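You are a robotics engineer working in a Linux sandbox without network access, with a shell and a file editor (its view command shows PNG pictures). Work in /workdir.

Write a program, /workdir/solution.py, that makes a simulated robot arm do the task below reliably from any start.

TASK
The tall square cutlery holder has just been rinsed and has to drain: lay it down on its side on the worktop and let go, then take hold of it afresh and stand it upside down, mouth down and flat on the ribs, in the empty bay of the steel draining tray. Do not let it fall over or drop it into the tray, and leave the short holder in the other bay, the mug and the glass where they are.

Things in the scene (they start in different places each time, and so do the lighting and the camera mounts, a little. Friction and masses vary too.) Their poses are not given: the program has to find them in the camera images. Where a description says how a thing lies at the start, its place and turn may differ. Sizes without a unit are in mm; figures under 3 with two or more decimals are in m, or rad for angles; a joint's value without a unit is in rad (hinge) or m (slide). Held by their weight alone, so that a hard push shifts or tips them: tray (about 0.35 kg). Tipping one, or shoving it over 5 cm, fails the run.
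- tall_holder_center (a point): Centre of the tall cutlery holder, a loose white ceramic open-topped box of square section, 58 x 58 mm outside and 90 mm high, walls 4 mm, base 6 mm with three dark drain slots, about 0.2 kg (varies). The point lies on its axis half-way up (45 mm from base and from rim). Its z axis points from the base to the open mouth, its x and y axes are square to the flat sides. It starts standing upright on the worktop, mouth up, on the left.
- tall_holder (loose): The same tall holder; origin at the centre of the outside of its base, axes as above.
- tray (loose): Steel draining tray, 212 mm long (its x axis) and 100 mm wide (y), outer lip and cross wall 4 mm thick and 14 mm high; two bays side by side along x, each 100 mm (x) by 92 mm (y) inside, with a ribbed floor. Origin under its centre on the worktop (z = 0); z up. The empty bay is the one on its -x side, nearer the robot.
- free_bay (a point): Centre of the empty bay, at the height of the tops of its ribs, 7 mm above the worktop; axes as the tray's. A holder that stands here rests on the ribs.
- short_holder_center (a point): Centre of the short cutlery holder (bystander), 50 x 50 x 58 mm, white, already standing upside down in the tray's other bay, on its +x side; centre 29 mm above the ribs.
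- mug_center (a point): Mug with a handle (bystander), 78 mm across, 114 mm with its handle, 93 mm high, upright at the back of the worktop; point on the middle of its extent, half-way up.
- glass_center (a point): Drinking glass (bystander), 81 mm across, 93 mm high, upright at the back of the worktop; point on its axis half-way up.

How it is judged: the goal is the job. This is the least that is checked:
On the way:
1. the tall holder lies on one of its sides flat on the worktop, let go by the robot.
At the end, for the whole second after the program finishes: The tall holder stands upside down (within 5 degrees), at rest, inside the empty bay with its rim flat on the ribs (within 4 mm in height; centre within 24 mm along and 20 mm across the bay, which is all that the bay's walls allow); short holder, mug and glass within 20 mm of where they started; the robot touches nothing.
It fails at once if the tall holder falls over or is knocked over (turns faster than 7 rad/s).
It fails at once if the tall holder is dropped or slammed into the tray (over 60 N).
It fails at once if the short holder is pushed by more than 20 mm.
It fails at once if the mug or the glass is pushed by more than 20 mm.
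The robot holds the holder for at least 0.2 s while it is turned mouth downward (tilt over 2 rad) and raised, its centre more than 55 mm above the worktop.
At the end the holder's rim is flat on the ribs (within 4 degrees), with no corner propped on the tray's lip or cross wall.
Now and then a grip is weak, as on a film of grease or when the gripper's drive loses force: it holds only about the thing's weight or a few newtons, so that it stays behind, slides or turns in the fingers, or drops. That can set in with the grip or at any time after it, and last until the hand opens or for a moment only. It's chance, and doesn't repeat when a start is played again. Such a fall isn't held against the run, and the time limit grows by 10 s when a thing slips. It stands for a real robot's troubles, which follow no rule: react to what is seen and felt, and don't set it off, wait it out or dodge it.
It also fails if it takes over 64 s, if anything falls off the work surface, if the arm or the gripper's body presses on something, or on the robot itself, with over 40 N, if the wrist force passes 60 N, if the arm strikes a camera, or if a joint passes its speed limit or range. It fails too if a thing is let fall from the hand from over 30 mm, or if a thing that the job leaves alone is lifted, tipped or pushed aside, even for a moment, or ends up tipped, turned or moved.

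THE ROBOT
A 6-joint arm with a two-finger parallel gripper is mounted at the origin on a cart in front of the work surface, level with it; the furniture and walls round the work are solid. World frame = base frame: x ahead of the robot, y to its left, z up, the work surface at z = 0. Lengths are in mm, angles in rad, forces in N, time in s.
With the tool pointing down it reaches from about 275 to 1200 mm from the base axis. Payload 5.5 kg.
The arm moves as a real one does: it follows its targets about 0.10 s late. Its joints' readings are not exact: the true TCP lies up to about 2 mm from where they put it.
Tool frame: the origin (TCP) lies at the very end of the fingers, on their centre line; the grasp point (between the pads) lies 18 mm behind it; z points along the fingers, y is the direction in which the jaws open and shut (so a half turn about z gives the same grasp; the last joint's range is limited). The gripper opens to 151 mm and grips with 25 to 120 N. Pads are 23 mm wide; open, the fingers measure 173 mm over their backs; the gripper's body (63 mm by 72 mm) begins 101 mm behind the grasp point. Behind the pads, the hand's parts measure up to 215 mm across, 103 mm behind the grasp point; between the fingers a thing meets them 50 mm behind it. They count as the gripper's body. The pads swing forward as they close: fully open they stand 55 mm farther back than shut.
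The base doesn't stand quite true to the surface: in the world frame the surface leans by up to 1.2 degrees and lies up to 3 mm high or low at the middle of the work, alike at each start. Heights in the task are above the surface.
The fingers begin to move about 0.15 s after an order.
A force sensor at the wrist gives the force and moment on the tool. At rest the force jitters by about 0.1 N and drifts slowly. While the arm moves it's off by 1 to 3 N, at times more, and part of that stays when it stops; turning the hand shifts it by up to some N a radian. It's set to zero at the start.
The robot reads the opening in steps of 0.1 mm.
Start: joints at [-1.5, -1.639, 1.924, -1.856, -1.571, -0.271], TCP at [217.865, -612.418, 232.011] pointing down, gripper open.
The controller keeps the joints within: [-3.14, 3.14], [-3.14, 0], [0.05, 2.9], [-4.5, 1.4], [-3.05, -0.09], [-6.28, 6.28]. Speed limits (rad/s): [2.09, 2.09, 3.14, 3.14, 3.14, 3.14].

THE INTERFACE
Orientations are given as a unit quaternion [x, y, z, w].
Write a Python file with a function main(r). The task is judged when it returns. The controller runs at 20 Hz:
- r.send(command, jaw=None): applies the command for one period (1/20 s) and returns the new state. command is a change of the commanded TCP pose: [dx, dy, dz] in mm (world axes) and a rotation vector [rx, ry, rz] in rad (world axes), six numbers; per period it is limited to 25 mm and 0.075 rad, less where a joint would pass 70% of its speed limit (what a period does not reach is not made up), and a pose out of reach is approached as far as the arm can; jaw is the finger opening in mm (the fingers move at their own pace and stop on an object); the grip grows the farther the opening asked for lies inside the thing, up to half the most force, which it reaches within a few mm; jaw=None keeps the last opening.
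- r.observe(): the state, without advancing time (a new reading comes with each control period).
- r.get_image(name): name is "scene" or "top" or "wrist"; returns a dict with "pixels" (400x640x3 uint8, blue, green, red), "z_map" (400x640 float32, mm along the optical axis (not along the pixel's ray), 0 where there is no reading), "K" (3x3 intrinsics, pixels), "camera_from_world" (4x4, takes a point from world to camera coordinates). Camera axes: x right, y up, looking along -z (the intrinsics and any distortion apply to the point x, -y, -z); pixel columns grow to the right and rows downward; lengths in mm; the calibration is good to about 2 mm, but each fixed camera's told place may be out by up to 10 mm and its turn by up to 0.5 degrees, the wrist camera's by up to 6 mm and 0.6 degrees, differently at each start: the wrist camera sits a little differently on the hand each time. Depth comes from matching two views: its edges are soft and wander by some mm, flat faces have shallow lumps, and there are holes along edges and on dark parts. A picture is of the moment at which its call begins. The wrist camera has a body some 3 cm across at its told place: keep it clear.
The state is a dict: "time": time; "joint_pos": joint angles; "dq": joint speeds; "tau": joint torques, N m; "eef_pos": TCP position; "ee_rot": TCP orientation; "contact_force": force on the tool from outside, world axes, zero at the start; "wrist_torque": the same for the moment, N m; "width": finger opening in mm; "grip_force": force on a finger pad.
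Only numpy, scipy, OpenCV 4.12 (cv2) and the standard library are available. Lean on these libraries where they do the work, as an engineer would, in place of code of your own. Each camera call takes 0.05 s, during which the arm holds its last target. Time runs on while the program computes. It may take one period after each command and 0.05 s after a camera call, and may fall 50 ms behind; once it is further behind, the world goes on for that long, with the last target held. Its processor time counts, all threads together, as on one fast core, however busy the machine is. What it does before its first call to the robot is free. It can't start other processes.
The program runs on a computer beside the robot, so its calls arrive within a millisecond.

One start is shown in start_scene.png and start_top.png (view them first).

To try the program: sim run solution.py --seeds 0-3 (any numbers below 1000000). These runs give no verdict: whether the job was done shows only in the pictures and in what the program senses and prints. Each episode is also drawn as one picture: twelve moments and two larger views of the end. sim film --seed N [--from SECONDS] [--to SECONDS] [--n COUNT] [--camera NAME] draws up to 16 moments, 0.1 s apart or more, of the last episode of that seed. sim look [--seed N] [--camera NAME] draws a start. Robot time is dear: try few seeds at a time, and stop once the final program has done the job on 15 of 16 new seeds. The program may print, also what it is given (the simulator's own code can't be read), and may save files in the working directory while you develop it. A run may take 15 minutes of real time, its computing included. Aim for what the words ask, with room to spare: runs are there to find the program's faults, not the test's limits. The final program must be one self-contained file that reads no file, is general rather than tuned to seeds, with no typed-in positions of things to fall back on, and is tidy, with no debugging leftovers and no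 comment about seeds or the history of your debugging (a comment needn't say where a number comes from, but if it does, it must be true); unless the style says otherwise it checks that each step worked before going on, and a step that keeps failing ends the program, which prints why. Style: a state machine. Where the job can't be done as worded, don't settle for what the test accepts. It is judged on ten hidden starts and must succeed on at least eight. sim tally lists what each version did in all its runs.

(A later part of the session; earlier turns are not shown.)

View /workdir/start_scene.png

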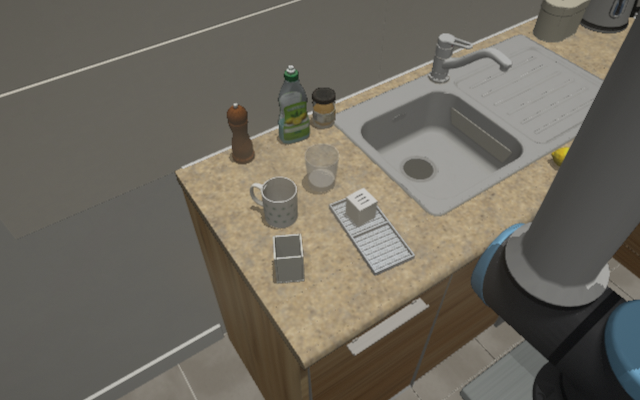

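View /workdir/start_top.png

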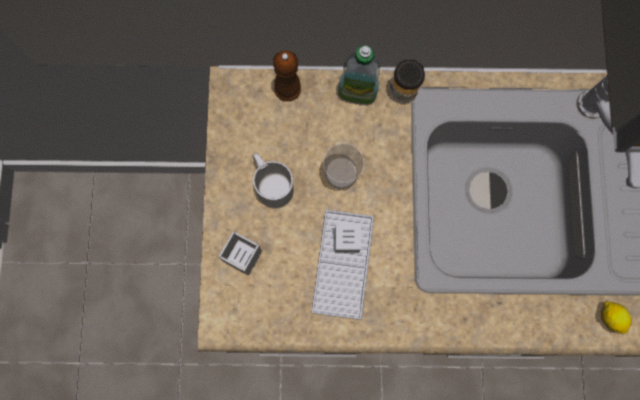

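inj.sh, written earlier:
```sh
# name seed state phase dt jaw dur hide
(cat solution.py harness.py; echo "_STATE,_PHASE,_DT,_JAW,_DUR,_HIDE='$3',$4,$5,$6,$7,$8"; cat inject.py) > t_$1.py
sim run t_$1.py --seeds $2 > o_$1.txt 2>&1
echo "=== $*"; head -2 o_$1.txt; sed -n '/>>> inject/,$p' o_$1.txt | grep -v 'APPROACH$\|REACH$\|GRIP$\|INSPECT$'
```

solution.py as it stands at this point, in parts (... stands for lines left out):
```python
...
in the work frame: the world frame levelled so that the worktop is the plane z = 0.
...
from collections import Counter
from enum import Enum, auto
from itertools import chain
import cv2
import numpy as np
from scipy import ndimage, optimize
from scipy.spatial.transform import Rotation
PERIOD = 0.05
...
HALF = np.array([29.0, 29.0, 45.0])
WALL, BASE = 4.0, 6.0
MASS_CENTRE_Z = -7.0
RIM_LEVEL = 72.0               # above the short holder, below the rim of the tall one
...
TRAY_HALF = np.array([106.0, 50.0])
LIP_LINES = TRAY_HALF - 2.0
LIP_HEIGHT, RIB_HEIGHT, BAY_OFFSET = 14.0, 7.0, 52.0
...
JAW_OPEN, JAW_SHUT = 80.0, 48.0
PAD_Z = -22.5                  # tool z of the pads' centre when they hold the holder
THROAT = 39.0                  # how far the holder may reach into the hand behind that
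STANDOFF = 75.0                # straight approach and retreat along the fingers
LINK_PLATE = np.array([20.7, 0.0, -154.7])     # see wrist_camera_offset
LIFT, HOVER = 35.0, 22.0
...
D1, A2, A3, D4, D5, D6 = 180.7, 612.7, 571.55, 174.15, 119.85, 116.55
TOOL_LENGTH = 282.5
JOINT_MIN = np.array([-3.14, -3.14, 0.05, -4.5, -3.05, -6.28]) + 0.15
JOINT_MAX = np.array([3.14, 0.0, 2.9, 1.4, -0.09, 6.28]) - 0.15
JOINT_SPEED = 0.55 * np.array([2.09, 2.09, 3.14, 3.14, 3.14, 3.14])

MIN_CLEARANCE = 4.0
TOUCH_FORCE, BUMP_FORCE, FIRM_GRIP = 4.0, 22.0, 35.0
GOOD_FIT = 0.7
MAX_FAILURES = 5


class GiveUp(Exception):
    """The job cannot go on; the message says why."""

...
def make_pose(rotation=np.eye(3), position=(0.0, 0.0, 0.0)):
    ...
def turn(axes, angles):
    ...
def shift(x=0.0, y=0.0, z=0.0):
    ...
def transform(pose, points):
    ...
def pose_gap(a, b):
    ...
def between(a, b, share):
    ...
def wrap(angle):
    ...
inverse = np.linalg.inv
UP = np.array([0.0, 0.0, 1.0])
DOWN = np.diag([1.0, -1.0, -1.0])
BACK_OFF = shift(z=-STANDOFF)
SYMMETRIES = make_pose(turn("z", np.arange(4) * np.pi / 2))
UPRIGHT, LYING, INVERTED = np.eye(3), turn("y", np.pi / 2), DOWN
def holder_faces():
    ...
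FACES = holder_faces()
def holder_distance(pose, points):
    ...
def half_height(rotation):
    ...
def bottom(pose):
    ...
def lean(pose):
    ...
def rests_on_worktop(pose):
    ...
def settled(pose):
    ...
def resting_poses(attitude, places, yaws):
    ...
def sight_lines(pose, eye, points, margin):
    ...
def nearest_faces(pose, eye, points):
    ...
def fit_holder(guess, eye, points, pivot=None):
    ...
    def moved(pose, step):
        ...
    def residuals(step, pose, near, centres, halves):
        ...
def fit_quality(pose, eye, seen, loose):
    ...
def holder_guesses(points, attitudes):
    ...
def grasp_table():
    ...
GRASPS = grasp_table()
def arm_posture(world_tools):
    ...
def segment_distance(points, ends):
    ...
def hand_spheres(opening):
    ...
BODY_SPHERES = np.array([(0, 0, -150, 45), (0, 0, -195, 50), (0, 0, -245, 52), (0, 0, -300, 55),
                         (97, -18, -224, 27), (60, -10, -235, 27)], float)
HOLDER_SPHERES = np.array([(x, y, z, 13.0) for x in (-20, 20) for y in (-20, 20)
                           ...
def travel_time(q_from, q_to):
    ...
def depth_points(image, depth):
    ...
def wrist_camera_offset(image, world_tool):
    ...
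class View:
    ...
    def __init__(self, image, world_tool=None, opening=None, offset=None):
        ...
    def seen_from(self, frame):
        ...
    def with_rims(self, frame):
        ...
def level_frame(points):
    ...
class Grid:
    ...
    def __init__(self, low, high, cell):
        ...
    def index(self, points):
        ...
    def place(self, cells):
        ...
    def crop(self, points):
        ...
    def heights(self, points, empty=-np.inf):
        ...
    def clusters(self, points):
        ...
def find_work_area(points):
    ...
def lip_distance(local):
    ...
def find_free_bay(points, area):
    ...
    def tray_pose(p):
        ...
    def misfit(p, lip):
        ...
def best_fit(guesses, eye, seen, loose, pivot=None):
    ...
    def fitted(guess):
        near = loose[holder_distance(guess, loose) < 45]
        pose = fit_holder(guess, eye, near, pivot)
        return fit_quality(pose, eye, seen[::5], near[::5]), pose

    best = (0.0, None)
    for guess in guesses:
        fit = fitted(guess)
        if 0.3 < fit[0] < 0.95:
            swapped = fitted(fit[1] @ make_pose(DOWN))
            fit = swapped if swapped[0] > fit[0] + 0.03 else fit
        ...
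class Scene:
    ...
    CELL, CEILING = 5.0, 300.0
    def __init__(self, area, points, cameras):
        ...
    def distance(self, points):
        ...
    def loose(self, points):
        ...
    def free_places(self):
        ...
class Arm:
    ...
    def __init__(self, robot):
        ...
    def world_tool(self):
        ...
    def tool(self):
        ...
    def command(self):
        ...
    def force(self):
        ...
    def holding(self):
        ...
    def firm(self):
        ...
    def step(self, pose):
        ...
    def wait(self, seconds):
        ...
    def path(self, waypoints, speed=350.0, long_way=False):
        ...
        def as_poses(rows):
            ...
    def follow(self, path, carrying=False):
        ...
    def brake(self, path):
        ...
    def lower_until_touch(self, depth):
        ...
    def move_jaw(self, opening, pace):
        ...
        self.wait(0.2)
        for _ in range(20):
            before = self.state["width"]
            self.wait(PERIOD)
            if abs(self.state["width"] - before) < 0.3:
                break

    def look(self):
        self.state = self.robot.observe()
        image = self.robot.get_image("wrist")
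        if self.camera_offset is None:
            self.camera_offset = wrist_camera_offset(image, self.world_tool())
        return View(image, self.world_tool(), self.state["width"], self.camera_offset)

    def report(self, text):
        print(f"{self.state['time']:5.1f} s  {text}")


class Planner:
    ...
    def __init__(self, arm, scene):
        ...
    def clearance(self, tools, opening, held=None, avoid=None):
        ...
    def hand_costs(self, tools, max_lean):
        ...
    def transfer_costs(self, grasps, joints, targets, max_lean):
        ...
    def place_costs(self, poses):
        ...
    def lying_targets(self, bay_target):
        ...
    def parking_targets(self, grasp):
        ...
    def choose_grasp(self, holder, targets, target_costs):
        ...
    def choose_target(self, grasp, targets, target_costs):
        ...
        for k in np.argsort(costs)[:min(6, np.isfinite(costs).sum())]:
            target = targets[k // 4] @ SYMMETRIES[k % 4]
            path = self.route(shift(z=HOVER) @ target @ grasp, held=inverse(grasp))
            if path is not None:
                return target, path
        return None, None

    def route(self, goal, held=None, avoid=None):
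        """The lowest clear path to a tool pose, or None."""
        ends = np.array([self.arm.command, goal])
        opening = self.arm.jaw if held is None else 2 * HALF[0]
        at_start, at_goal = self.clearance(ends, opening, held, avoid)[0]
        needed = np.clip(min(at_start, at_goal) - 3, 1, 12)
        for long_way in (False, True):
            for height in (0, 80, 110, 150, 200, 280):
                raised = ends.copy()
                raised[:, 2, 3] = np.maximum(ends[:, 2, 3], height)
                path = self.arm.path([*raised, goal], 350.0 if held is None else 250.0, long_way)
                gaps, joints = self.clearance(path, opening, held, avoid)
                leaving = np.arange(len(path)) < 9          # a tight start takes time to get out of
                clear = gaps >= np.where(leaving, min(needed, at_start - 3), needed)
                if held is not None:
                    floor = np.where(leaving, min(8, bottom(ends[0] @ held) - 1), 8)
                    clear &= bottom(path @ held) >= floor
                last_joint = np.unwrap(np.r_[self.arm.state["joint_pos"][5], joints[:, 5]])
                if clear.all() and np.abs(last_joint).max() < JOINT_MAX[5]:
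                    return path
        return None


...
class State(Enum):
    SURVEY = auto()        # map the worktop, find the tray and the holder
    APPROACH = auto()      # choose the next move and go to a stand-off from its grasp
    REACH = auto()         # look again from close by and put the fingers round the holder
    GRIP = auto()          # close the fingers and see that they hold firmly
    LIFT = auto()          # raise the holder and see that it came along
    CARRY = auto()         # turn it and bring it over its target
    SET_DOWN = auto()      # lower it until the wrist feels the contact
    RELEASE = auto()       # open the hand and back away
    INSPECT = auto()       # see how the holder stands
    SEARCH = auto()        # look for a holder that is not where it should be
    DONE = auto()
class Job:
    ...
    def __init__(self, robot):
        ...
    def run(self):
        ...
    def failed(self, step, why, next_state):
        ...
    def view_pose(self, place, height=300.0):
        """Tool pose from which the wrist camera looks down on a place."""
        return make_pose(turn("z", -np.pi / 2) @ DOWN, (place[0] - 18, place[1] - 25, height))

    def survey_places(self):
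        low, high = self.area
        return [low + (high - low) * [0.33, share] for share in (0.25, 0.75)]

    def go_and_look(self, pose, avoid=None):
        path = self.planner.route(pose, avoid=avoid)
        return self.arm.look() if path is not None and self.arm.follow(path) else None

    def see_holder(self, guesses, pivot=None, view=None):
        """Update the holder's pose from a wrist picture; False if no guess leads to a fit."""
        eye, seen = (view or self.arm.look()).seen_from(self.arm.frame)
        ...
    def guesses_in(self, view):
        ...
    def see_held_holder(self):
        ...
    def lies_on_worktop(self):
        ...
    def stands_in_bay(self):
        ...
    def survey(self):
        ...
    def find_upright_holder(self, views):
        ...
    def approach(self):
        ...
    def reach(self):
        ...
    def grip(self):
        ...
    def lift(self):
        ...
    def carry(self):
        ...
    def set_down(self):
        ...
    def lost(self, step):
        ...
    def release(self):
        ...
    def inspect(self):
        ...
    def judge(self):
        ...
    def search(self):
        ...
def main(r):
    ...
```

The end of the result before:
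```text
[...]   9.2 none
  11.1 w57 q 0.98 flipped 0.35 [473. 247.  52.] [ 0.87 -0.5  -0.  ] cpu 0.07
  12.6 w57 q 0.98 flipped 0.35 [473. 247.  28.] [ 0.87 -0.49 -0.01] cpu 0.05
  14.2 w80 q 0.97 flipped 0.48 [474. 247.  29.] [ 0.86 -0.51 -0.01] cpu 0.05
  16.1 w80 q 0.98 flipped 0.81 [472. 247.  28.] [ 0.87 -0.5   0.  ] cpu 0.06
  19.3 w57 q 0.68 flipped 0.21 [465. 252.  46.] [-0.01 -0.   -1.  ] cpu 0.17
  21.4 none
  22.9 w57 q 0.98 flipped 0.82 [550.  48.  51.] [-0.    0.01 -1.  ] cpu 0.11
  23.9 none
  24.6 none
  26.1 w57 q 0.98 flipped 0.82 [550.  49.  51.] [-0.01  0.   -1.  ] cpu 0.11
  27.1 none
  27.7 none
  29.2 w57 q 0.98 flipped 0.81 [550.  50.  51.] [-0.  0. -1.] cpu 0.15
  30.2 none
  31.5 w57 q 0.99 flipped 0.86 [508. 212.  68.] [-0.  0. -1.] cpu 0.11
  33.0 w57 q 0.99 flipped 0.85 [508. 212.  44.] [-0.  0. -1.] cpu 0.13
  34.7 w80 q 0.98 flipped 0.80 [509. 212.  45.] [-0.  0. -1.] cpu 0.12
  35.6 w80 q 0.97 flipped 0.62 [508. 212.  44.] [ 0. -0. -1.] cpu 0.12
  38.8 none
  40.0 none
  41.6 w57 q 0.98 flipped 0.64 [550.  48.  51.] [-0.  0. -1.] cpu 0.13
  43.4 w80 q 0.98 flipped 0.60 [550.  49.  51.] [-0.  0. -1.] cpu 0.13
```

```bash
cd /workdir; python3 - <<'E'
s=open('solution.py').read()
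def rep(a,b):
    global s
    assert s.count(a)==1,a
    s=s.replace(a,b)
rep("if 0.3 < fit[0] < 0.95:","if 0.15 < fit[0] < 0.96:")
rep("fit[0] + 0.03","fit[0] + 0.02")
rep("GOOD_FIT = 0.7","GOOD_FIT = 0.78")
rep('''    def route(self, goal, held=None, avoid=None):
        """The lowest clear path to a tool pose, or None."""''','''    def route(self, goal, held=None, avoid=None, heights=(0, 80, 110, 150, 200, 280)):
        """A clear path to a tool pose at the first travel height that has one, or None."""''')
rep("for height in (0, 80, 110, 150, 200, 280):","for height in heights:")
rep('''    def go_and_look(self, pose, avoid=None):
        path = self.planner.route(pose, avoid=avoid)''','''    def go_and_look(self, pose):
        """Travels above the holder's height, since its place is not known."""
        path = self.planner.route(pose, heights=(150, 220, 300))''')
open('solution.py','w').write(s)
E
bash inj.sh K 14 CARRY 1 0.75 64 0.16 0 > g.txt & sleep 7; bash inj.sh L 15 LIFT 2 0.4 57.97 99 0 > f.txt & sleep 7;  bash inj.sh M 16 CARRY 1 0.8 70 0.3 0 > e.txt; wait; cat g.txt f.txt e.txt
```

```bash
cd /workdir; sed -n '1,60p' solution.py; sed -n '/^# -* the job/,$p' solution.py; awk 'length>100' solution.py
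```

```text
=== K 14 CARRY 1 0.75 64 0.16 0
seed 14: ran (33.93 s, 1.27 s of it while the program computed)
  peaks (forces smoothed over 0.04 s; joint_speed as a share of its limit): {'wrist_N': 13.43, 'joint_speed': 0.55}
       >>> inject 10.275
     10.5 s  the grip has given way
            fit 0.95 [471.3 230.   52.2] lean 43.3 axis [-0.46  0.51  0.73]
     10.8 s  the holder moved in the hand by 12 mm and 10 degrees
     10.8 s  the holder is not in line with its target
     10.8 s  CARRY
            fit 0.95 [495.2 235.5  50.9] lean 0.2 axis [-0.87  0.5   0.  ]
     12.3 s  SET_DOWN
            fit 0.96 [495.4 235.7  30.8] lean 0.1 axis [-0.87  0.5   0.  ]
     14.7 s  RELEASE
     16.4 s  SEARCH
            fit 0.94 [496.9 235.8  29.1] lean 0.6 axis [ 0.82 -0.57 -0.01]
            fit 0.97 [494.1 234.7  29. ] lean 0.0 axis [-0.82  0.58 -0.  ]
     20.8 s  the holder stands otherwise than planned
            fit 0.98 [496.  234.3  29. ] lean 0.0 axis [-0.82  0.58 -0.  ]
     25.0 s  LIFT
            fit 0.99 [495. 235.  63.] lean 0.3 axis [-0.82  0.58  0.01]
     25.9 s  CARRY
            fit 0.99 [546.8  36.3  73.9] lean 0.1 axis [-0.  0. -1.]
     28.2 s  SET_DOWN
            fit 0.99 [547.5  36.1  50.5] lean 0.1 axis [ 0.  0. -1.]
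     30.9 s  RELEASE
            fit 0.98 [546.   36.8  51.3] lean 0.6 axis [ 0.01  0.   -1.  ]
     32.6 s  done: the holder stands mouth down in the bay
    rec 27
seed 14 drawn, picture: /workdir/pics/film_34_14.png
1 run
=== L 15 LIFT 2 0.4 57.97 99 0
seed 15: ran (38.13 s, 1.53 s of it while the program computed)
  peaks (forces smoothed over 0.04 s; joint_speed as a share of its limit): {'wrist_N': 15.46, 'joint_speed': 0.55}
       >>> inject 20.6583
     20.9 s  the grip has given way
            fit 0.98 [471.4 223.4  62.9] lean 0.5 axis [-0.49  0.87  0.01]
     21.2 s  putting the holder back
     21.2 s  SET_DOWN
            fit 0.98 [471.4 223.7  28.1] lean 0.4 axis [-0.49  0.87  0.01]
     24.8 s  RELEASE
            fit 0.97 [472.4 224.5  29. ] lean 0.8 axis [-0.49  0.87  0.01]
            fit 0.97 [472.3 224.4  29. ] lean 0.0 axis [-0.49  0.87  0.  ]
     29.4 s  LIFT
            fit 0.98 [472.1 224.7  62.8] lean 0.6 axis [-0.49  0.87  0.01]
     30.3 s  CARRY
            fit 0.98 [584.1  56.7  73.5] lean 0.1 axis [-0. -0. -1.]
     32.3 s  SET_DOWN
            fit 0.98 [584.6  56.1  50.1] lean 0.2 axis [ 0.  0. -1.]
     35.0 s  RELEASE
            fit 0.97 [585.4  57.   50.1] lean 0.5 axis [ 0.    0.01 -1.  ]
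     36.7 s  done: the holder stands mouth down in the bay
    rec 28
seed 15 drawn, picture: /workdir/pics/film_35_15.png
1 run
=== M 16 CARRY 1 0.8 70 0.3 0
seed 16: ran (33.47 s, 1.48 s of it while the program computed)
  peaks (forces smoothed over 0.04 s; joint_speed as a share of its limit): {'wrist_N': 13.95, 'joint_speed': 0.55}
       >>> inject 10.3583
     10.6 s  the grip has given way
     10.9 s  the holder is lost from the hand
     10.9 s  RELEASE
            fit 0.96 [484.2 233.7  28.6] lean 0.0 axis [-0.12  0.99 -0.  ]
            fit 0.98 [484.4 234.   29. ] lean 0.0 axis [-0.18  0.98 -0.  ]
     15.6 s  LIFT
            fit 0.99 [484.3 233.6  63.2] lean 0.1 axis [-0.18  0.98  0.  ]
     16.5 s  CARRY
            fit 0.99 [491.3 243.2  51. ] lean 0.2 axis [-0.26  0.97 -0.  ]
     17.2 s  SET_DOWN
            fit 0.99 [492.  243.3  28.7] lean 0.0 axis [-0.26  0.97  0.  ]
     19.8 s  RELEASE
            fit 0.97 [491.3 243.4  28.6] lean 0.1 axis [-0.25  0.97 -0.  ]
            fit 0.97 [490.4 243.1  29. ] lean 0.0 axis [-0.26  0.97 -0.  ]
     25.0 s  LIFT
            fit 0.98 [490.3 243.3  63.6] lean 0.0 axis [-0.26  0.97  0.  ]
     25.9 s  CARRY
            fit 0.98 [528.9  35.6  73.7] lean 0.1 axis [-0.  0. -1.]
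     27.9 s  SET_DOWN
            fit 0.98 [529.4  35.1  52.1] lean 0.0 axis [ 0.  0. -1.]
     30.4 s  RELEASE
            fit 0.97 [528.3  35.8  52.2] lean 0.2 axis [ 0.  0. -1.]
     32.1 s  done: the holder stands mouth down in the bay
    rec 29
seed 16 drawn, picture: /workdir/pics/film_36_16.png
1 run
```

```text
"""Lay the tall cutlery holder on its side, regrasp it, and stand it mouth down in the tray.

The hand grips two flat sides while leaning about 45 degrees, so that swinging it over to the
opposite lean turns the holder a quarter turn. Two such moves invert the holder. Both run
through the same states (see Job), and the next move is always chosen from the holder's pose
as it is seen, which is also how the program recovers from a slip.

Lengths are in mm. Poses are 4x4 matrices, often stacked. Unless a name says "world" they are
in the work frame: the world frame levelled so that the worktop is the plane z = 0.
"""
from collections import Counter
from enum import Enum, auto
from itertools import chain

import cv2
import numpy as np
from scipy import ndimage, optimize
from scipy.spatial.transform import Rotation

PERIOD = 0.05

# The tall holder. Its frame is at its centre, with z towards the mouth.
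HALF = np.array([29.0, 29.0, 45.0])
WALL, BASE = 4.0, 6.0
MASS_CENTRE_Z = -7.0
RIM_LEVEL = 72.0               # above the short holder, below the rim of the tall one

# The tray.
TRAY_HALF = np.array([106.0, 50.0])
LIP_LINES = TRAY_HALF - 2.0
LIP_HEIGHT, RIB_HEIGHT, BAY_OFFSET = 14.0, 7.0, 52.0

# The hand.
JAW_OPEN, JAW_SHUT = 80.0, 48.0
PAD_Z = -22.5                  # tool z of the pads' centre when they hold the holder
THROAT = 39.0                  # how far the holder may reach into the hand behind that
STANDOFF = 75.0                # straight approach and retreat along the fingers
LINK_PLATE = np.array([20.7, 0.0, -154.7])     # see wrist_camera_offset
LIFT, HOVER = 35.0, 22.0

# The arm (UR10e geometry).
D1, A2, A3, D4, D5, D6 = 180.7, 612.7, 571.55, 174.15, 119.85, 116.55
TOOL_LENGTH = 282.5
JOINT_MIN = np.array([-3.14, -3.14, 0.05, -4.5, -3.05, -6.28]) + 0.15
JOINT_MAX = np.array([3.14, 0.0, 2.9, 1.4, -0.09, 6.28]) - 0.15
JOINT_SPEED = 0.55 * np.array([2.09, 2.09, 3.14, 3.14, 3.14, 3.14])

MIN_CLEARANCE = 4.0
TOUCH_FORCE, BUMP_FORCE, FIRM_GRIP = 4.0, 22.0, 35.0
GOOD_FIT = 0.78
MAX_FAILURES = 5


class GiveUp(Exception):
    """The job cannot go on; the message says why."""


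# ---------------------------------------------------------------------------- poses

def make_pose(rotation=np.eye(3), position=(0.0, 0.0, 0.0)):
# ---------------------------------------------------------------------------- the job

class State(Enum):
    SURVEY = auto()        # map the worktop, find the tray and the holder
    APPROACH = auto()      # choose the next move and go to a stand-off from its grasp
    REACH = auto()         # look again from close by and put the fingers round the holder
    GRIP = auto()          # close the fingers and see that they hold firmly
    LIFT = auto()          # raise the holder and see that it came along
    CARRY = auto()         # turn it and bring it over its target
    SET_DOWN = auto()      # lower it until the wrist feels the contact
    RELEASE = auto()       # open the hand and back away
    INSPECT = auto()       # see how the holder stands
    SEARCH = auto()        # look for a holder that is not where it should be
    DONE = auto()


class Job:
    """The state machine. Each state is a method that returns the next state."""

    def __init__(self, robot):
        self.robot, self.arm = robot, Arm(robot)
        self.area = self.scene = self.planner = None
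        self.bay = self.bay_target = self.lying = None
        self.holder = None             # its pose as last seen
        self.grasp_pose = None         # the tool's pose in the holder's frame
        self.target = None             # where the held holder is to be set down
        self.goal = None               # (targets, costs) of this move; None to park the holder
        self.placed = False            # the last grip ended with a set-down, not with a slip
        self.laid_down = False         # it has been placed on its side and let go
        self.failures = Counter()

    def run(self):
        state = State.SURVEY
        while state is not State.DONE:
            self.arm.report(state.name)
            state = getattr(self, state.name.lower())()
        self.arm.report("done: the holder stands mouth down in the bay")

    def failed(self, step, why, next_state):
        self.arm.report(why)
        self.failures[step] += 1
        if self.failures[step] > MAX_FAILURES:
            raise GiveUp(f"{step.name} keeps failing: {why}")
        return next_state

    # ------------------------------------------------------------------------ seeing

    def view_pose(self, place, height=300.0):
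        """Tool pose from which the wrist camera looks down on a place."""
        return make_pose(turn("z", -np.pi / 2) @ DOWN, (place[0] - 18, place[1] - 25, height))

    def survey_places(self):
        low, high = self.area
        return [low + (high - low) * [0.33, share] for share in (0.25, 0.75)]

    def go_and_look(self, pose):
        """Travels above the holder's height, since its place is not known."""
        path = self.planner.route(pose, heights=(150, 220, 300))
        return self.arm.look() if path is not None and self.arm.follow(path) else None

    def see_holder(self, guesses, pivot=None, view=None):
        """Update the holder's pose from a wrist picture; False if no guess leads to a fit."""
        eye, seen = (view or self.arm.look()).seen_from(self.arm.frame)
        quality, pose = best_fit(guesses, eye, seen, self.scene.loose(seen), pivot)
        if quality >= GOOD_FIT:
            self.holder = pose
        return quality >= GOOD_FIT

    def guesses_in(self, view):
        """Poses of the holder suggested by whatever in a view is not part of the scene."""
        loose = self.scene.loose(view.with_rims(self.arm.frame))
        for cluster in self.scene.grid.clusters(loose[(loose[:, 2] > 20) & (loose[:, 2] < 130)])[:3]:
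            yield from holder_guesses(cluster, [LYING, UPRIGHT, INVERTED])

    def see_held_holder(self):
        """Measure the grasp anew; returns the mm and degrees it has moved by, or None."""
        pads = self.arm.tool @ shift(z=PAD_Z)
        in_pads = shift(z=-PAD_Z) @ inverse(self.grasp_pose)
        guesses = [shift(z=-sag) @ pads @ make_pose(turn("y", np.radians(swing))) @ in_pads
                   for sag in (0, 25) for swing in (0, 25, -25, 55, -55, 85, -85)]
        if not self.arm.holding() or not self.see_holder(guesses, pivot=pads[:3, 1]):
            return None
        before, self.grasp_pose = self.grasp_pose, inverse(self.holder) @ self.arm.tool
        moved = pose_gap(before @ shift(z=PAD_Z), self.grasp_pose @ shift(z=PAD_Z))
        if moved[0] > 4 or moved[1] > 5:
            self.arm.report("the holder moved in the hand by %.0f mm and %.0f degrees" % moved)
        return moved

    def lies_on_worktop(self):
        return rests_on_worktop(self.holder) and abs(self.holder[2, 2]) < 0.5

    def stands_in_bay(self):
        local = inverse(self.bay) @ self.holder
        reach = np.abs(local[:2, 3]) + np.abs(local[:2, :2]) @ HALF[:2]
        return (local[2, 2] < -np.cos(np.radians(3)) and abs(local[2, 3] - HALF[2]) < 5
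                and (reach < [50, 46]).all())

    # ------------------------------------------------------------------------ states

    def survey(self):
        arm = self.arm
        arm.look()
        top, side = View(self.robot.get_image("top")), self.robot.get_image("scene")
        cameras = np.array([top.eye, inverse(side["camera_from_world"])[:3, 3]])
        self.area = find_work_area(top.points)
        inner = Grid(self.area[0] + 30, self.area[1] - 30, 5.0)
        arm.frame = level_frame(inner.crop(top.points))
        overview = top.seen_from(arm.frame)[1]
        self.planner = Planner(arm, Scene(self.area, overview, cameras))

        views = [self.go_and_look(self.view_pose(place)) for place in self.survey_places()]
        if None in views:
            raise GiveUp("the hand cannot get over the worktop to look at it")
        arm.frame = level_frame(inner.crop(np.vstack([view.points for view in views])))
        clouds = [view.seen_from(arm.frame) for view in views]
        self.bay = find_free_bay(np.vstack([points for _, points in clouds]), self.area)
        self.bay_target = self.bay @ make_pose(INVERTED, (0, 0, HALF[2]))
        self.holder = self.find_upright_holder(views)

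        # The wrist's pictures map the work; the coarser top camera adds what lies around it.
        around = (overview[:, 2] > 130) | ((overview[:, :2] < self.area[0] - 30)
                                           | (overview[:, :2] > self.area[1] + 30)).any(axis=1)
        standing = [overview[around]]
        for view, (eye, _) in zip(views, clouds):
            points = view.with_rims(arm.frame)
            of_holder = (sight_lines(self.holder, eye, points, margin=8.0)[0]
                         & (holder_distance(self.holder, points) < 60) & (points[:, 2] > 3))
            standing.append(points[~of_holder & (points[:, 2] < 150)])
        self.scene = Scene(self.area, np.vstack(standing), cameras)
        self.planner = Planner(arm, self.scene)
        self.lying = self.planner.lying_targets(self.bay_target)
        return State.APPROACH

    def find_upright_holder(self, views):
        """The rim among the tall things to which the holder's model fits best."""
        points = np.vstack([view.with_rims(self.arm.frame) for view in views])
        rims = points[(points[:, 2] > RIM_LEVEL) & (points[:, 2] < 130)]
        fits = [(0.0, None)]
        for rim in Grid(self.area[0] - 60, self.area[1] + 60, 4.0).clusters(rims):
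            size = cv2.minAreaRect(rim[:, :2].astype(np.float32))[1]
            if 35 < min(size) and max(size) < 90:
                guesses = [settled(pose) for pose in holder_guesses(rim, [UPRIGHT])]
                for eye, seen in (view.seen_from(self.arm.frame) for view in views):
                    fits.append(best_fit(guesses, eye, seen, seen[seen[:, 2] > LIP_HEIGHT + 4], UP))
        quality, pose = max(fits, key=lambda fit: fit[0])
        if quality < GOOD_FIT:
            raise GiveUp("the tall holder was not found")
        return pose

    def approach(self):
        self.arm.jaw = JAW_OPEN
        goals = [(self.bay_target[None], np.zeros(1))] if self.laid_down else []
        for self.goal in goals + [self.lying]:
            self.grasp_pose, path = self.planner.choose_grasp(self.holder, *self.goal)
            if path is not None:
                if self.arm.follow(path):
                    return State.REACH
                return self.failed(State.APPROACH, "the way to the holder is blocked", State.SEARCH)
        return self.failed(State.APPROACH, "no grasp is within reach", State.SEARCH)

    def reach(self):
        arm, expected = self.arm, self.holder
        pivot = UP if rests_on_worktop(expected) else None
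        if not self.see_holder([expected], pivot):
            return self.failed(State.REACH, "the holder is not in front of the hand", State.SEARCH)
        distance, angle = pose_gap(expected, self.holder)
        if distance > 15 or angle > 12:
            return self.failed(State.REACH, "the holder stands otherwise than planned", State.APPROACH)
        grip = self.holder @ self.grasp_pose
        if not arm.follow(arm.path([grip @ BACK_OFF @ shift(z=10), grip], speed=120)):
            return self.failed(State.REACH, "the fingers met something", State.RELEASE)
        return State.GRIP

    def grip(self):
        arm = self.arm
        arm.move_jaw(JAW_SHUT, pace=2.0)
        if not arm.holding():
            return self.failed(State.GRIP, "the fingers did not close on the holder", State.RELEASE)
        if not arm.firm():
            arm.move_jaw(JAW_OPEN, pace=4.0)
            return self.failed(State.GRIP, "the grip is weak", State.GRIP)
        self.placed, self.failures[State.CARRY] = False, 0
        return State.LIFT

    def lift(self):
        arm, start, rise = self.arm, self.holder, LIFT
        for _ in range(3):
            arm.follow(arm.path([shift(z=rise) @ arm.command], speed=100), carrying=True)
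            moved = self.see_held_holder()
            if moved is None:
                return self.lost(State.LIFT)
            distance, angle = pose_gap(self.holder, start)
            if distance < 5 and angle < 4:
                return self.failed(State.LIFT, "the holder stayed behind", State.RELEASE)
            if moved[0] > 12 or not arm.firm():
                if angle < 10:
                    self.target = start
                    return self.failed(State.LIFT, "putting the holder back", State.SET_DOWN)
                self.goal = None
            if bottom(self.holder) > bottom(start) + 15:
                return State.CARRY
            rise = bottom(start) + 25 - bottom(self.holder)
        return self.failed(State.LIFT, "the holder does not come clear", State.RELEASE)

    def carry(self):
        arm, path = self.arm, None
        if self.goal is not None and self.failures[State.CARRY] < 3:
            self.target, path = self.planner.choose_target(self.grasp_pose, *self.goal)
        if path is None:
            arm.report("parking the holder to take a new grip")
            self.goal = None
            self.target, path = self.planner.choose_target(
                self.grasp_pose, *self.planner.parking_targets(self.grasp_pose))
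        if path is None:
            raise GiveUp("there is no way to put the holder down")
        arm.follow(path, carrying=True)
        if self.see_held_holder() is None:
            return self.lost(State.CARRY)
        if rests_on_worktop(self.holder) or self.stands_in_bay():
            return self.failed(State.CARRY, "the holder has slid down", State.RELEASE)
        distance = np.linalg.norm(self.holder[:2, 3] - self.target[:2, 3])
        angle = pose_gap(self.holder, self.target)[1]
        cost = self.planner.hand_costs((self.target @ self.grasp_pose)[None], 62)[0][0]
        if distance < 15 and angle < (12 if arm.firm() else 20) and np.isfinite(cost):
            return State.SET_DOWN
        if not arm.firm() and (distance > 60 or angle > 25):
            self.goal = None
        return self.failed(State.CARRY, "the holder is not in line with its target", State.CARRY)

    def set_down(self):
        arm = self.arm
        height = max(self.holder[2, 3] - self.target[2, 3], 0)
        above = shift(z=height) @ self.target @ self.grasp_pose
        touched = (arm.follow(arm.path([above], speed=60))
                   and arm.lower_until_touch(height + 6))
        if self.see_held_holder() is None:
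            return self.lost(State.SET_DOWN)
        height = self.holder[2, 3] - self.target[2, 3]
        if lean(self.holder) < 5 and height < (5.5 if touched else 4):
            self.placed = True
            return State.RELEASE
        arm.follow(arm.path([shift(z=HOVER) @ arm.command], speed=80), carrying=True)
        if self.see_held_holder() is None:
            return self.lost(State.SET_DOWN)
        return self.failed(State.SET_DOWN, "the holder did not come down flat", State.CARRY)

    def lost(self, step):
        return self.failed(step, "the holder is lost from the hand", State.RELEASE)

    def release(self):
        arm = self.arm
        arm.move_jaw(JAW_OPEN, pace=4.0)
        if arm.state["width"] < JAW_OPEN - 6:
            return self.failed(State.RELEASE, "the fingers do not open", State.RELEASE)
        if not arm.follow(arm.path([arm.command @ BACK_OFF], speed=160)):
            return self.failed(State.RELEASE, "the hand cannot back away", State.SEARCH)
        return State.INSPECT

    def inspect(self):
        view = self.arm.look()
        if not self.see_holder(chain([self.holder], self.guesses_in(view)), view=view):
            return self.failed(State.INSPECT, "the holder is not where it was left", State.SEARCH)
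        return self.judge()

    def judge(self):
        """What is left to do, with the holder just seen and free of the hand."""
        self.laid_down |= self.placed and self.lies_on_worktop()
        if self.laid_down and self.stands_in_bay():
            return State.DONE
        if rests_on_worktop(self.holder):
            self.holder = settled(self.holder)
        self.failures[State.DONE] += 1
        if self.failures[State.DONE] > 2 * MAX_FAILURES:
            raise GiveUp("the holder does not get to the bay, move after move")
        return State.APPROACH

    def search(self):
        """Look from above and to one side, where an end of the holder shows too."""
        arm = self.arm
        arm.jaw = JAW_OPEN
        near_hand = np.clip(arm.tool[:2, 3], self.area[0] + 100, self.area[1] - [250, 50])
        for place in [near_hand, *self.survey_places()]:
            view = self.go_and_look(self.view_pose(place, 240.0))
            if view is not None and self.see_holder(self.guesses_in(view), view=view):
                return self.judge()
        return self.failed(State.SEARCH, "the holder is nowhere to be seen", State.SEARCH)


def main(r):
    job = Job(r)
    try:
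        job.run()
    except GiveUp as reason:
        job.arm.report(f"giving up: {reason}")
        free = (outline > 0) & ~ndimage.binary_opening(uneven, np.ones((2, 2))) & (self.heights < 20)
        return make_pose(Rotation.from_quat(self.state["ee_rot"]).as_matrix(), self.state["eef_pos"])
        self.state = self.robot.send(np.r_[world[:3, 3] - self.world_command[:3, 3], spin], self.jaw)
        dense = np.vstack([knots[:1]] + [np.linspace(a, b, 21)[1:] for a, b in zip(knots, knots[1:])])
        return (np.maximum(130 - self.scene.room[self.scene.grid.index(poses[:, :3, 3])], 0) / 30) ** 2
        for cluster in self.scene.grid.clusters(loose[(loose[:, 2] > 20) & (loose[:, 2] < 130)])[:3]:
            return self.failed(State.REACH, "the holder stands otherwise than planned", State.APPROACH)
```

```bash
cd /workdir; python3 - <<'E'
s=open('solution.py').read()
def rep(a,b):
    global s
    assert s.count(a)==1,a
    s=s.replace(a,b)
rep('''    def look(self):
        self.state = self.robot.observe()
        image = self.robot.get_image("wrist")
        if self.camera_offset is None:
            self.camera_offset = wrist_camera_offset(image, self.world_tool())
''','''    def calibrate_camera(self):
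        """Needs the gripper fully open, as it is at the start."""
        self.camera_offset = wrist_camera_offset(self.robot.get_image("wrist"), self.world_tool())

    def look(self):
        self.state = self.robot.observe()
        image = self.robot.get_image("wrist")
''')
rep("        arm.look()\n        top","        arm.calibrate_camera()\n        top")
rep('''        for self.goal in goals + [self.lying]:
            self.grasp_pose, path = self.planner.choose_grasp(self.holder, *self.goal)
            if path is not None:
''','''        for goal in goals + [self.lying]:
            grasp, path = self.planner.choose_grasp(self.holder, *goal)
            if path is not None:
                self.goal, self.grasp_pose = goal, grasp
''')
rep('''        """Look from above and to one side, where an end of the holder shows too."""
''','''        """Look down from near the hand, then from the survey's places."""
''')
rep('''        free = (outline > 0) & ~ndimage.binary_opening(uneven, np.ones((2, 2))) & (self.heights < 20)
''','''        taken = ndimage.binary_opening(uneven, np.ones((2, 2))) | (self.heights >= 20)
        free = (outline > 0) & ~taken
''')
rep('''        return make_pose(Rotation.from_quat(self.state["ee_rot"]).as_matrix(), self.state["eef_pos"])
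''','''        rotation = Rotation.from_quat(self.state["ee_rot"]).as_matrix()
        return make_pose(rotation, self.state["eef_pos"])
''')
rep('''        self.state = self.robot.send(np.r_[world[:3, 3] - self.world_command[:3, 3], spin], self.jaw)
''','''        move = world[:3, 3] - self.world_command[:3, 3]
        self.state = self.robot.send(np.r_[move, spin], self.jaw)
''')
rep('''        dense = np.vstack([knots[:1]] + [np.linspace(a, b, 21)[1:] for a, b in zip(knots, knots[1:])])
''','''        legs = [np.linspace(a, b, 21)[1:] for a, b in zip(knots, knots[1:])]
        dense = np.vstack([knots[:1], *legs])
''')
rep('''        return (np.maximum(130 - self.scene.room[self.scene.grid.index(poses[:, :3, 3])], 0) / 30) ** 2
''','''        room = self.scene.room[self.scene.grid.index(poses[:, :3, 3])]
        return (np.maximum(130 - room, 0) / 30) ** 2
''')
rep('''        for cluster in self.scene.grid.clusters(loose[(loose[:, 2] > 20) & (loose[:, 2] < 130)])[:3]:
''','''        loose = loose[(loose[:, 2] > 20) & (loose[:, 2] < 130)]
        for cluster in self.scene.grid.clusters(loose)[:3]:
''')
rep('"the holder stands otherwise than planned"','"the holder is not as planned for"')
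rep('''        self.failures[State.DONE] += 1
        if self.failures[State.DONE] > 2 * MAX_FAILURES:''','''        self.moves += 1
        if self.moves > MAX_MOVES:''')
rep("        self.failures = Counter()\n","        self.moves, self.failures = 0, Counter()\n")
rep("MAX_FAILURES = 5","MAX_FAILURES, MAX_MOVES = 5, 10")
open('solution.py','w').write(s)
E
sim run solution.py --seeds 100-107 > o1.txt; grep -v 's  [A-Z_]*$' o1.txt
```

```text
seed 100: ran (30.66 s, 1.16 s of it while the program computed)
  peaks (forces smoothed over 0.04 s; joint_speed as a share of its limit): {'wrist_N': 15.59, 'joint_speed': 0.57}
  printed:
     29.3 s  done: the holder stands mouth down in the bay
seed 101: ran (29.75 s, 1.5 s of it while the program computed)
  peaks (forces smoothed over 0.04 s; joint_speed as a share of its limit): {'wrist_N': 16.51, 'joint_speed': 0.55}
  printed:
     28.4 s  done: the holder stands mouth down in the bay
seed 102: ran (29.09 s, 1.29 s of it while the program computed)
  peaks (forces smoothed over 0.04 s; joint_speed as a share of its limit): {'wrist_N': 21.12, 'joint_speed': 0.56}
  printed:
     27.7 s  done: the holder stands mouth down in the bay
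seed 103: ran (30.31 s, 1.51 s of it while the program computed)
  peaks (forces smoothed over 0.04 s; joint_speed as a share of its limit): {'wrist_N': 16.91, 'joint_speed': 0.56}
  printed:
     20.9 s  the grip is weak
     29.0 s  done: the holder stands mouth down in the bay
seed 104: ran (27.76 s, 0.96 s of it while the program computed)
  peaks (forces smoothed over 0.04 s; joint_speed as a share of its limit): {'wrist_N': 12.16, 'joint_speed': 0.55}
  printed:
     26.4 s  done: the holder stands mouth down in the bay
seed 105: ran (28.76 s, 1.21 s of it while the program computed)
  peaks (forces smoothed over 0.04 s; joint_speed as a share of its limit): {'wrist_N': 15.55, 'joint_speed': 0.56}
  printed:
     27.4 s  done: the holder stands mouth down in the bay
seed 106: ran (28.07 s, 1.62 s of it while the program computed)
  peaks (forces smoothed over 0.04 s; joint_speed as a share of its limit): {'wrist_N': 15.07, 'joint_speed': 0.54}
  printed:
     26.7 s  done: the holder stands mouth down in the bay
seed 107: ran (28.63 s, 1.43 s of it while the program computed)
  peaks (forces smoothed over 0.04 s; joint_speed as a share of its limit): {'wrist_N': 14.44, 'joint_speed': 0.56}
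  printed:
     27.3 s  done: the holder stands mouth down in the bay
seed 100 drawn, picture: /workdir/pics/film_44_100.png
seed 101 drawn, picture: /workdir/pics/film_44_101.png
seed 102 drawn, picture: /workdir/pics/film_44_102.png
seed 103 drawn, picture: /workdir/pics/film_44_103.png
seed 104 drawn, picture: /workdir/pics/film_44_104.png
seed 105 drawn, picture: /workdir/pics/film_44_105.png
seed 106 drawn, picture: /workdir/pics/film_44_106.png
seed 107 drawn, picture: /workdir/pics/film_44_107.png
8 run
```

```bash
cd /workdir; sim run solution.py --seeds 108-115 > o2.txt; grep -v 's  [A-Z_]*$' o2.txt; sim tally | tail -14; python3 -c "
import cv2,numpy as np,glob
for name,rng in (('a',range(100,108)),('b',range(108,116))):
    T=[]
    for s in rng:
        im=cv2.imread(glob.glob(f'pics/film_*_{s}.png')[0])
        T.append(cv2.resize(np.hstack([im[225:450,300:900].repeat(1,0),np.zeros((225,0,3),'u1')]),(600,225)))
        T[-1]=np.vstack([T[-1],cv2.resize(im[675:],(600,225),interpolation=cv2.INTER_AREA)])
        cv2.putText(T[-1],str(s),(5,440),0,.7,(0,255,255),2)
    T.append(T[0]*0)
    cv2.imwrite(name+'.png',np.vstack([np.hstack(T[i:i+3]) for i in (0,3,6)]))
"
```

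View /workdir/a.png

View /workdir/b.png

```text
seed 108: ran (28.19 s, 1.04 s of it while the program computed)
  peaks (forces smoothed over 0.04 s; joint_speed as a share of its limit): {'wrist_N': 15.03, 'joint_speed': 0.56}
  printed:
     26.8 s  done: the holder stands mouth down in the bay
seed 109: ran (29.93 s, 1.03 s of it while the program computed)
  peaks (forces smoothed over 0.04 s; joint_speed as a share of its limit): {'wrist_N': 15.52, 'joint_speed': 0.54}
  printed:
     28.6 s  done: the holder stands mouth down in the bay
seed 110: ran (28.46 s, 1.36 s of it while the program computed)
  peaks (forces smoothed over 0.04 s; joint_speed as a share of its limit): {'wrist_N': 14.18, 'joint_speed': 0.56}
  printed:
     27.1 s  done: the holder stands mouth down in the bay
seed 111: ran (28.07 s, 0.97 s of it while the program computed)
  peaks (forces smoothed over 0.04 s; joint_speed as a share of its limit): {'wrist_N': 20.34, 'joint_speed': 0.56}
  printed:
     26.7 s  done: the holder stands mouth down in the bay
seed 112: ran (29.38 s, 0.93 s of it while the program computed)
  peaks (forces smoothed over 0.04 s; joint_speed as a share of its limit): {'wrist_N': 16.8, 'joint_speed': 0.56}
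  printed:
     28.0 s  done: the holder stands mouth down in the bay
seed 113: ran (28.45 s, 0.9 s of it while the program computed)
  peaks (forces smoothed over 0.04 s; joint_speed as a share of its limit): {'wrist_N': 16.75, 'joint_speed': 0.56}
  printed:
     27.1 s  done: the holder stands mouth down in the bay
seed 114: ran (29.08 s, 1.03 s of it while the program computed)
  peaks (forces smoothed over 0.04 s; joint_speed as a share of its limit): {'wrist_N': 15.69, 'joint_speed': 0.57}
  printed:
     27.7 s  done: the holder stands mouth down in the bay
seed 115: ran (29.39 s, 0.99 s of it while the program computed)
  peaks (forces smoothed over 0.04 s; joint_speed as a share of its limit): {'wrist_N': 9.19, 'joint_speed': 0.5}
  printed:
     28.0 s  done: the holder stands mouth down in the bay
seed 108 drawn, picture: /workdir/pics/film_52_108.png
seed 109 drawn, picture: /workdir/pics/film_52_109.png
seed 110 drawn, picture: /workdir/pics/film_52_110.png
seed 111 drawn, picture: /workdir/pics/film_52_111.png
seed 112 drawn, picture: /workdir/pics/film_52_112.png
seed 113 drawn, picture: /workdir/pics/film_52_113.png
seed 114 drawn, picture: /workdir/pics/film_52_114.png
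seed 115 drawn, picture: /workdir/pics/film_52_115.png
8 run
versions 1-13: 25 runs
version 14, t_B.py: 1 runs, on seeds 6; peak wrist force 28 N, highest fall 6 mm, largest shift of a thing to be left alone 0 mm
version 15, t_E.py: 1 runs, on seeds 9; peak wrist force 13 N, highest fall 0 mm, largest shift of a thing to be left alone 0 mm
version 16, t_G.py: 1 runs, on seeds 10; peak wrist force 15 N, highest fall 15 mm, largest shift of a thing to be left alone 0 mm
version 17, t_F.py: 1 runs, on seeds 7; peak wrist force 17 N, highest fall 26 mm, largest shift of a thing to be left alone 0 mm
version 18, t_I.py: 1 runs, on seeds 12; peak wrist force 12 N, highest fall 0 mm, largest shift of a thing to be left alone 0 mm
version 19, t_H.py: 1 runs, on seeds 11; peak wrist force 14 N, highest fall 7 mm, largest shift of a thing to be left alone 4 mm
version 20, t_K.py: 1 runs, on seeds 14; peak wrist force 15 N, highest fall 4 mm, largest shift of a thing to be left alone 0 mm
version 21, t_J.py: 1 runs, on seeds 13; peak wrist force 19 N, highest fall 0 mm, largest shift of a thing to be left alone 0 mm
version 22, t_K.py: 1 runs, on seeds 14; peak wrist force 13 N, highest fall 8 mm, largest shift of a thing to be left alone 0 mm
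version 23, t_L.py: 1 runs, on seeds 15; peak wrist force 16 N, highest fall 0 mm, largest shift of a thing to be left alone 0 mm
version 24, t_M.py: 1 runs, on seeds 16; peak wrist force 14 N, highest fall 6 mm, largest shift of a thing to be left alone 0 mm
version 25, solution.py as it stands: 16 runs, on seeds 100-115; peak wrist force 21 N, highest fall 0 mm, largest shift of a thing to be left alone 0 mm
```

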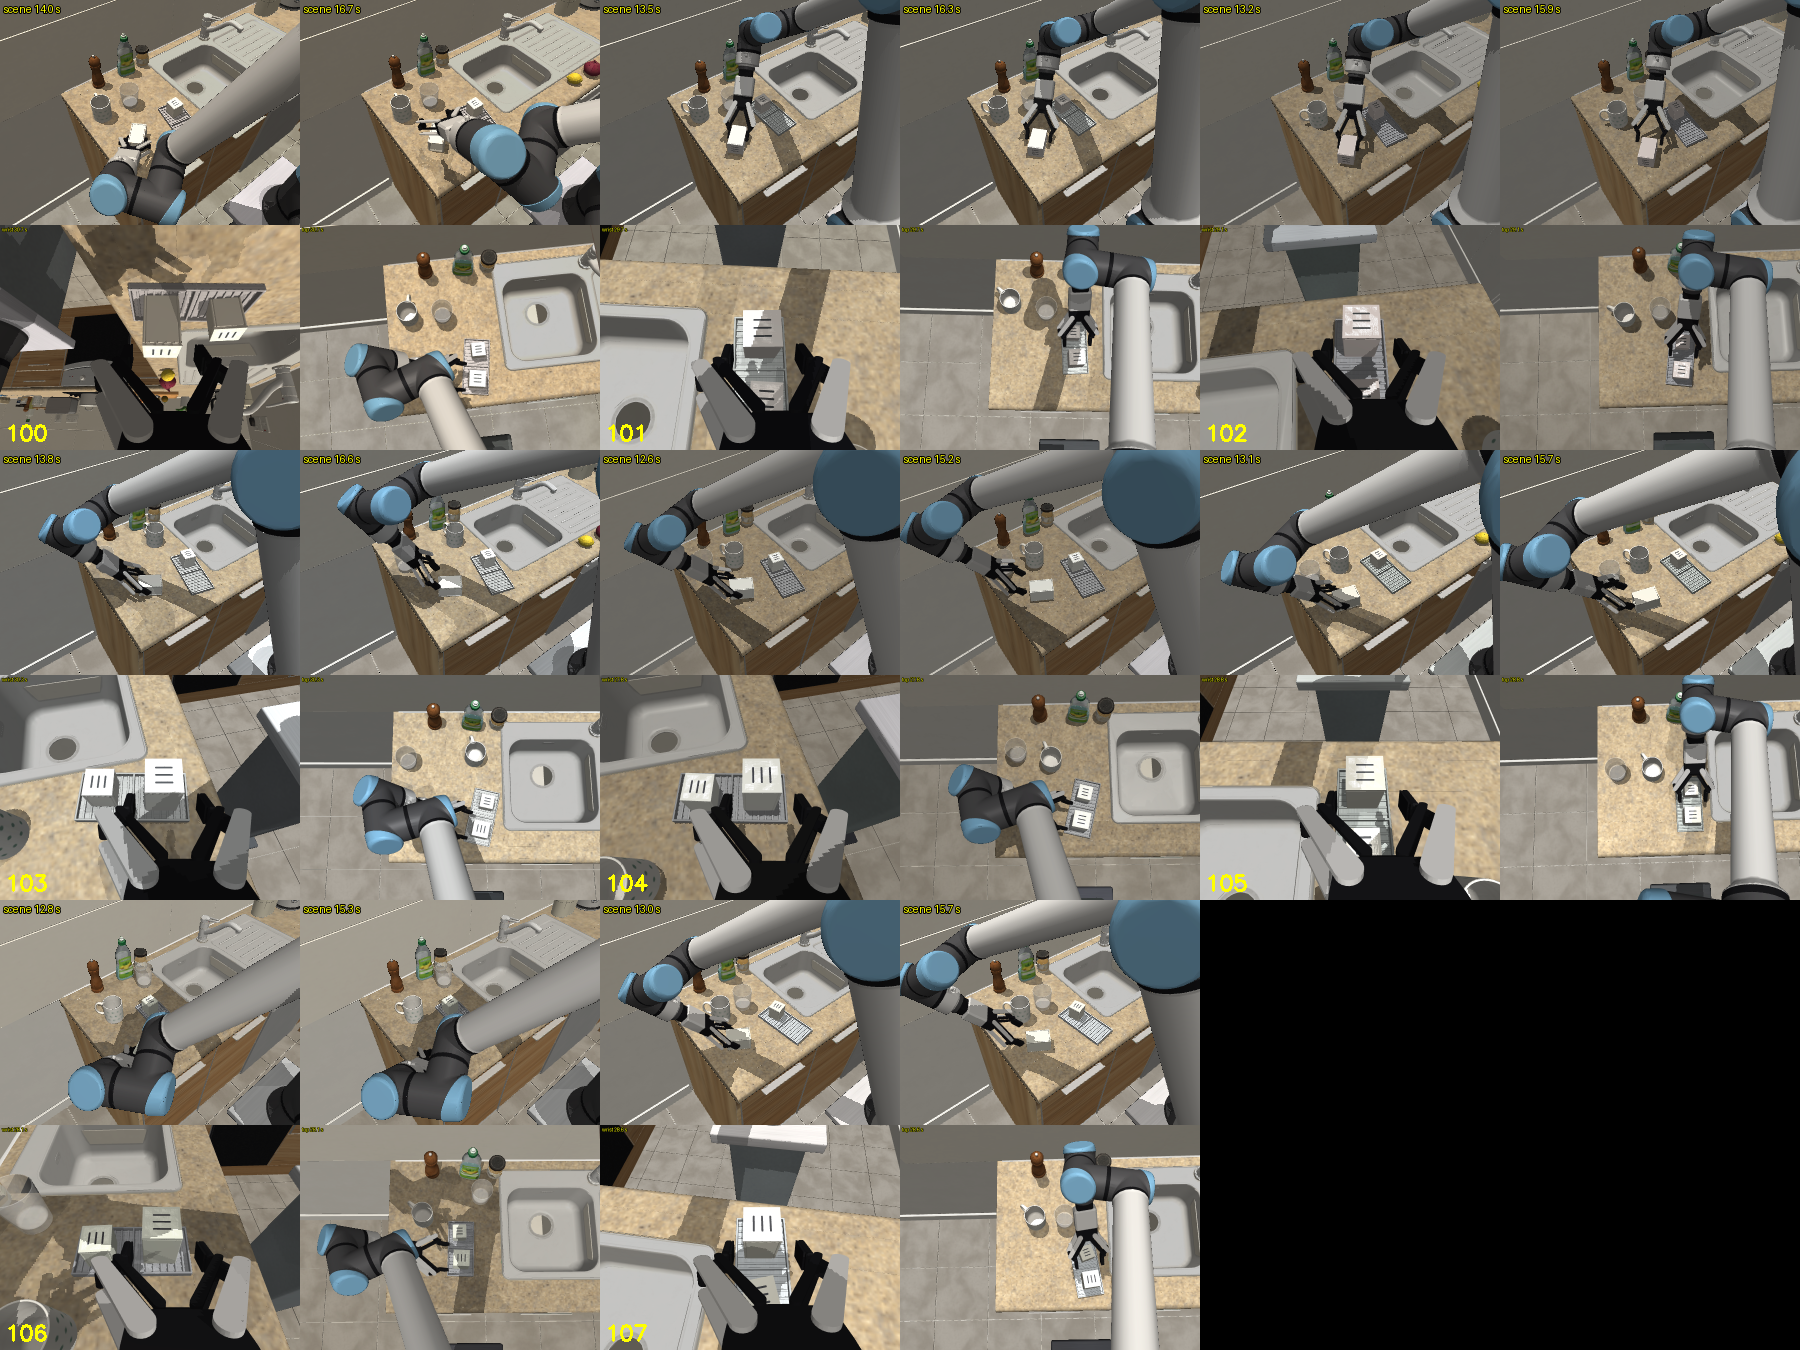

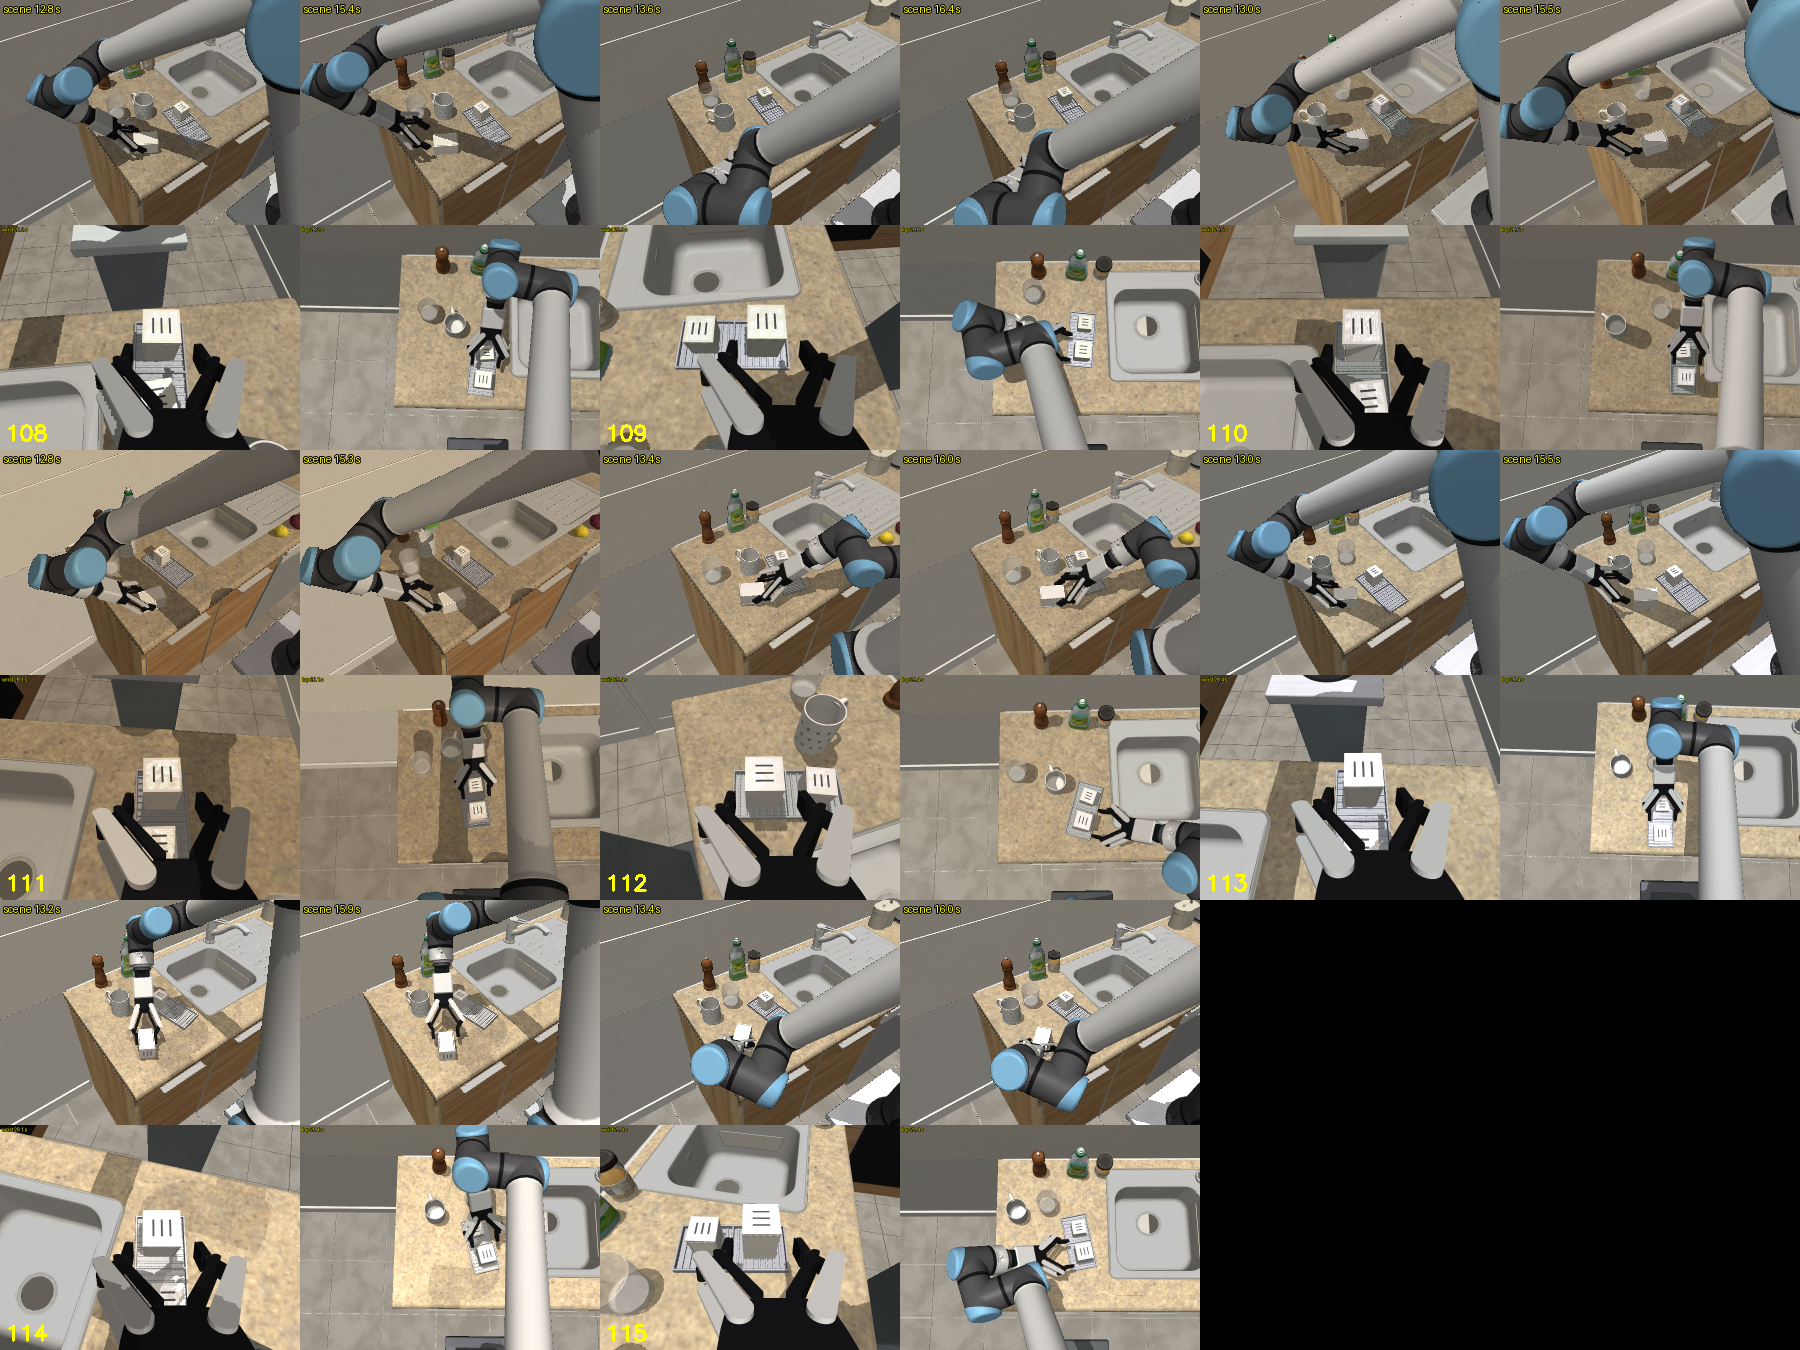

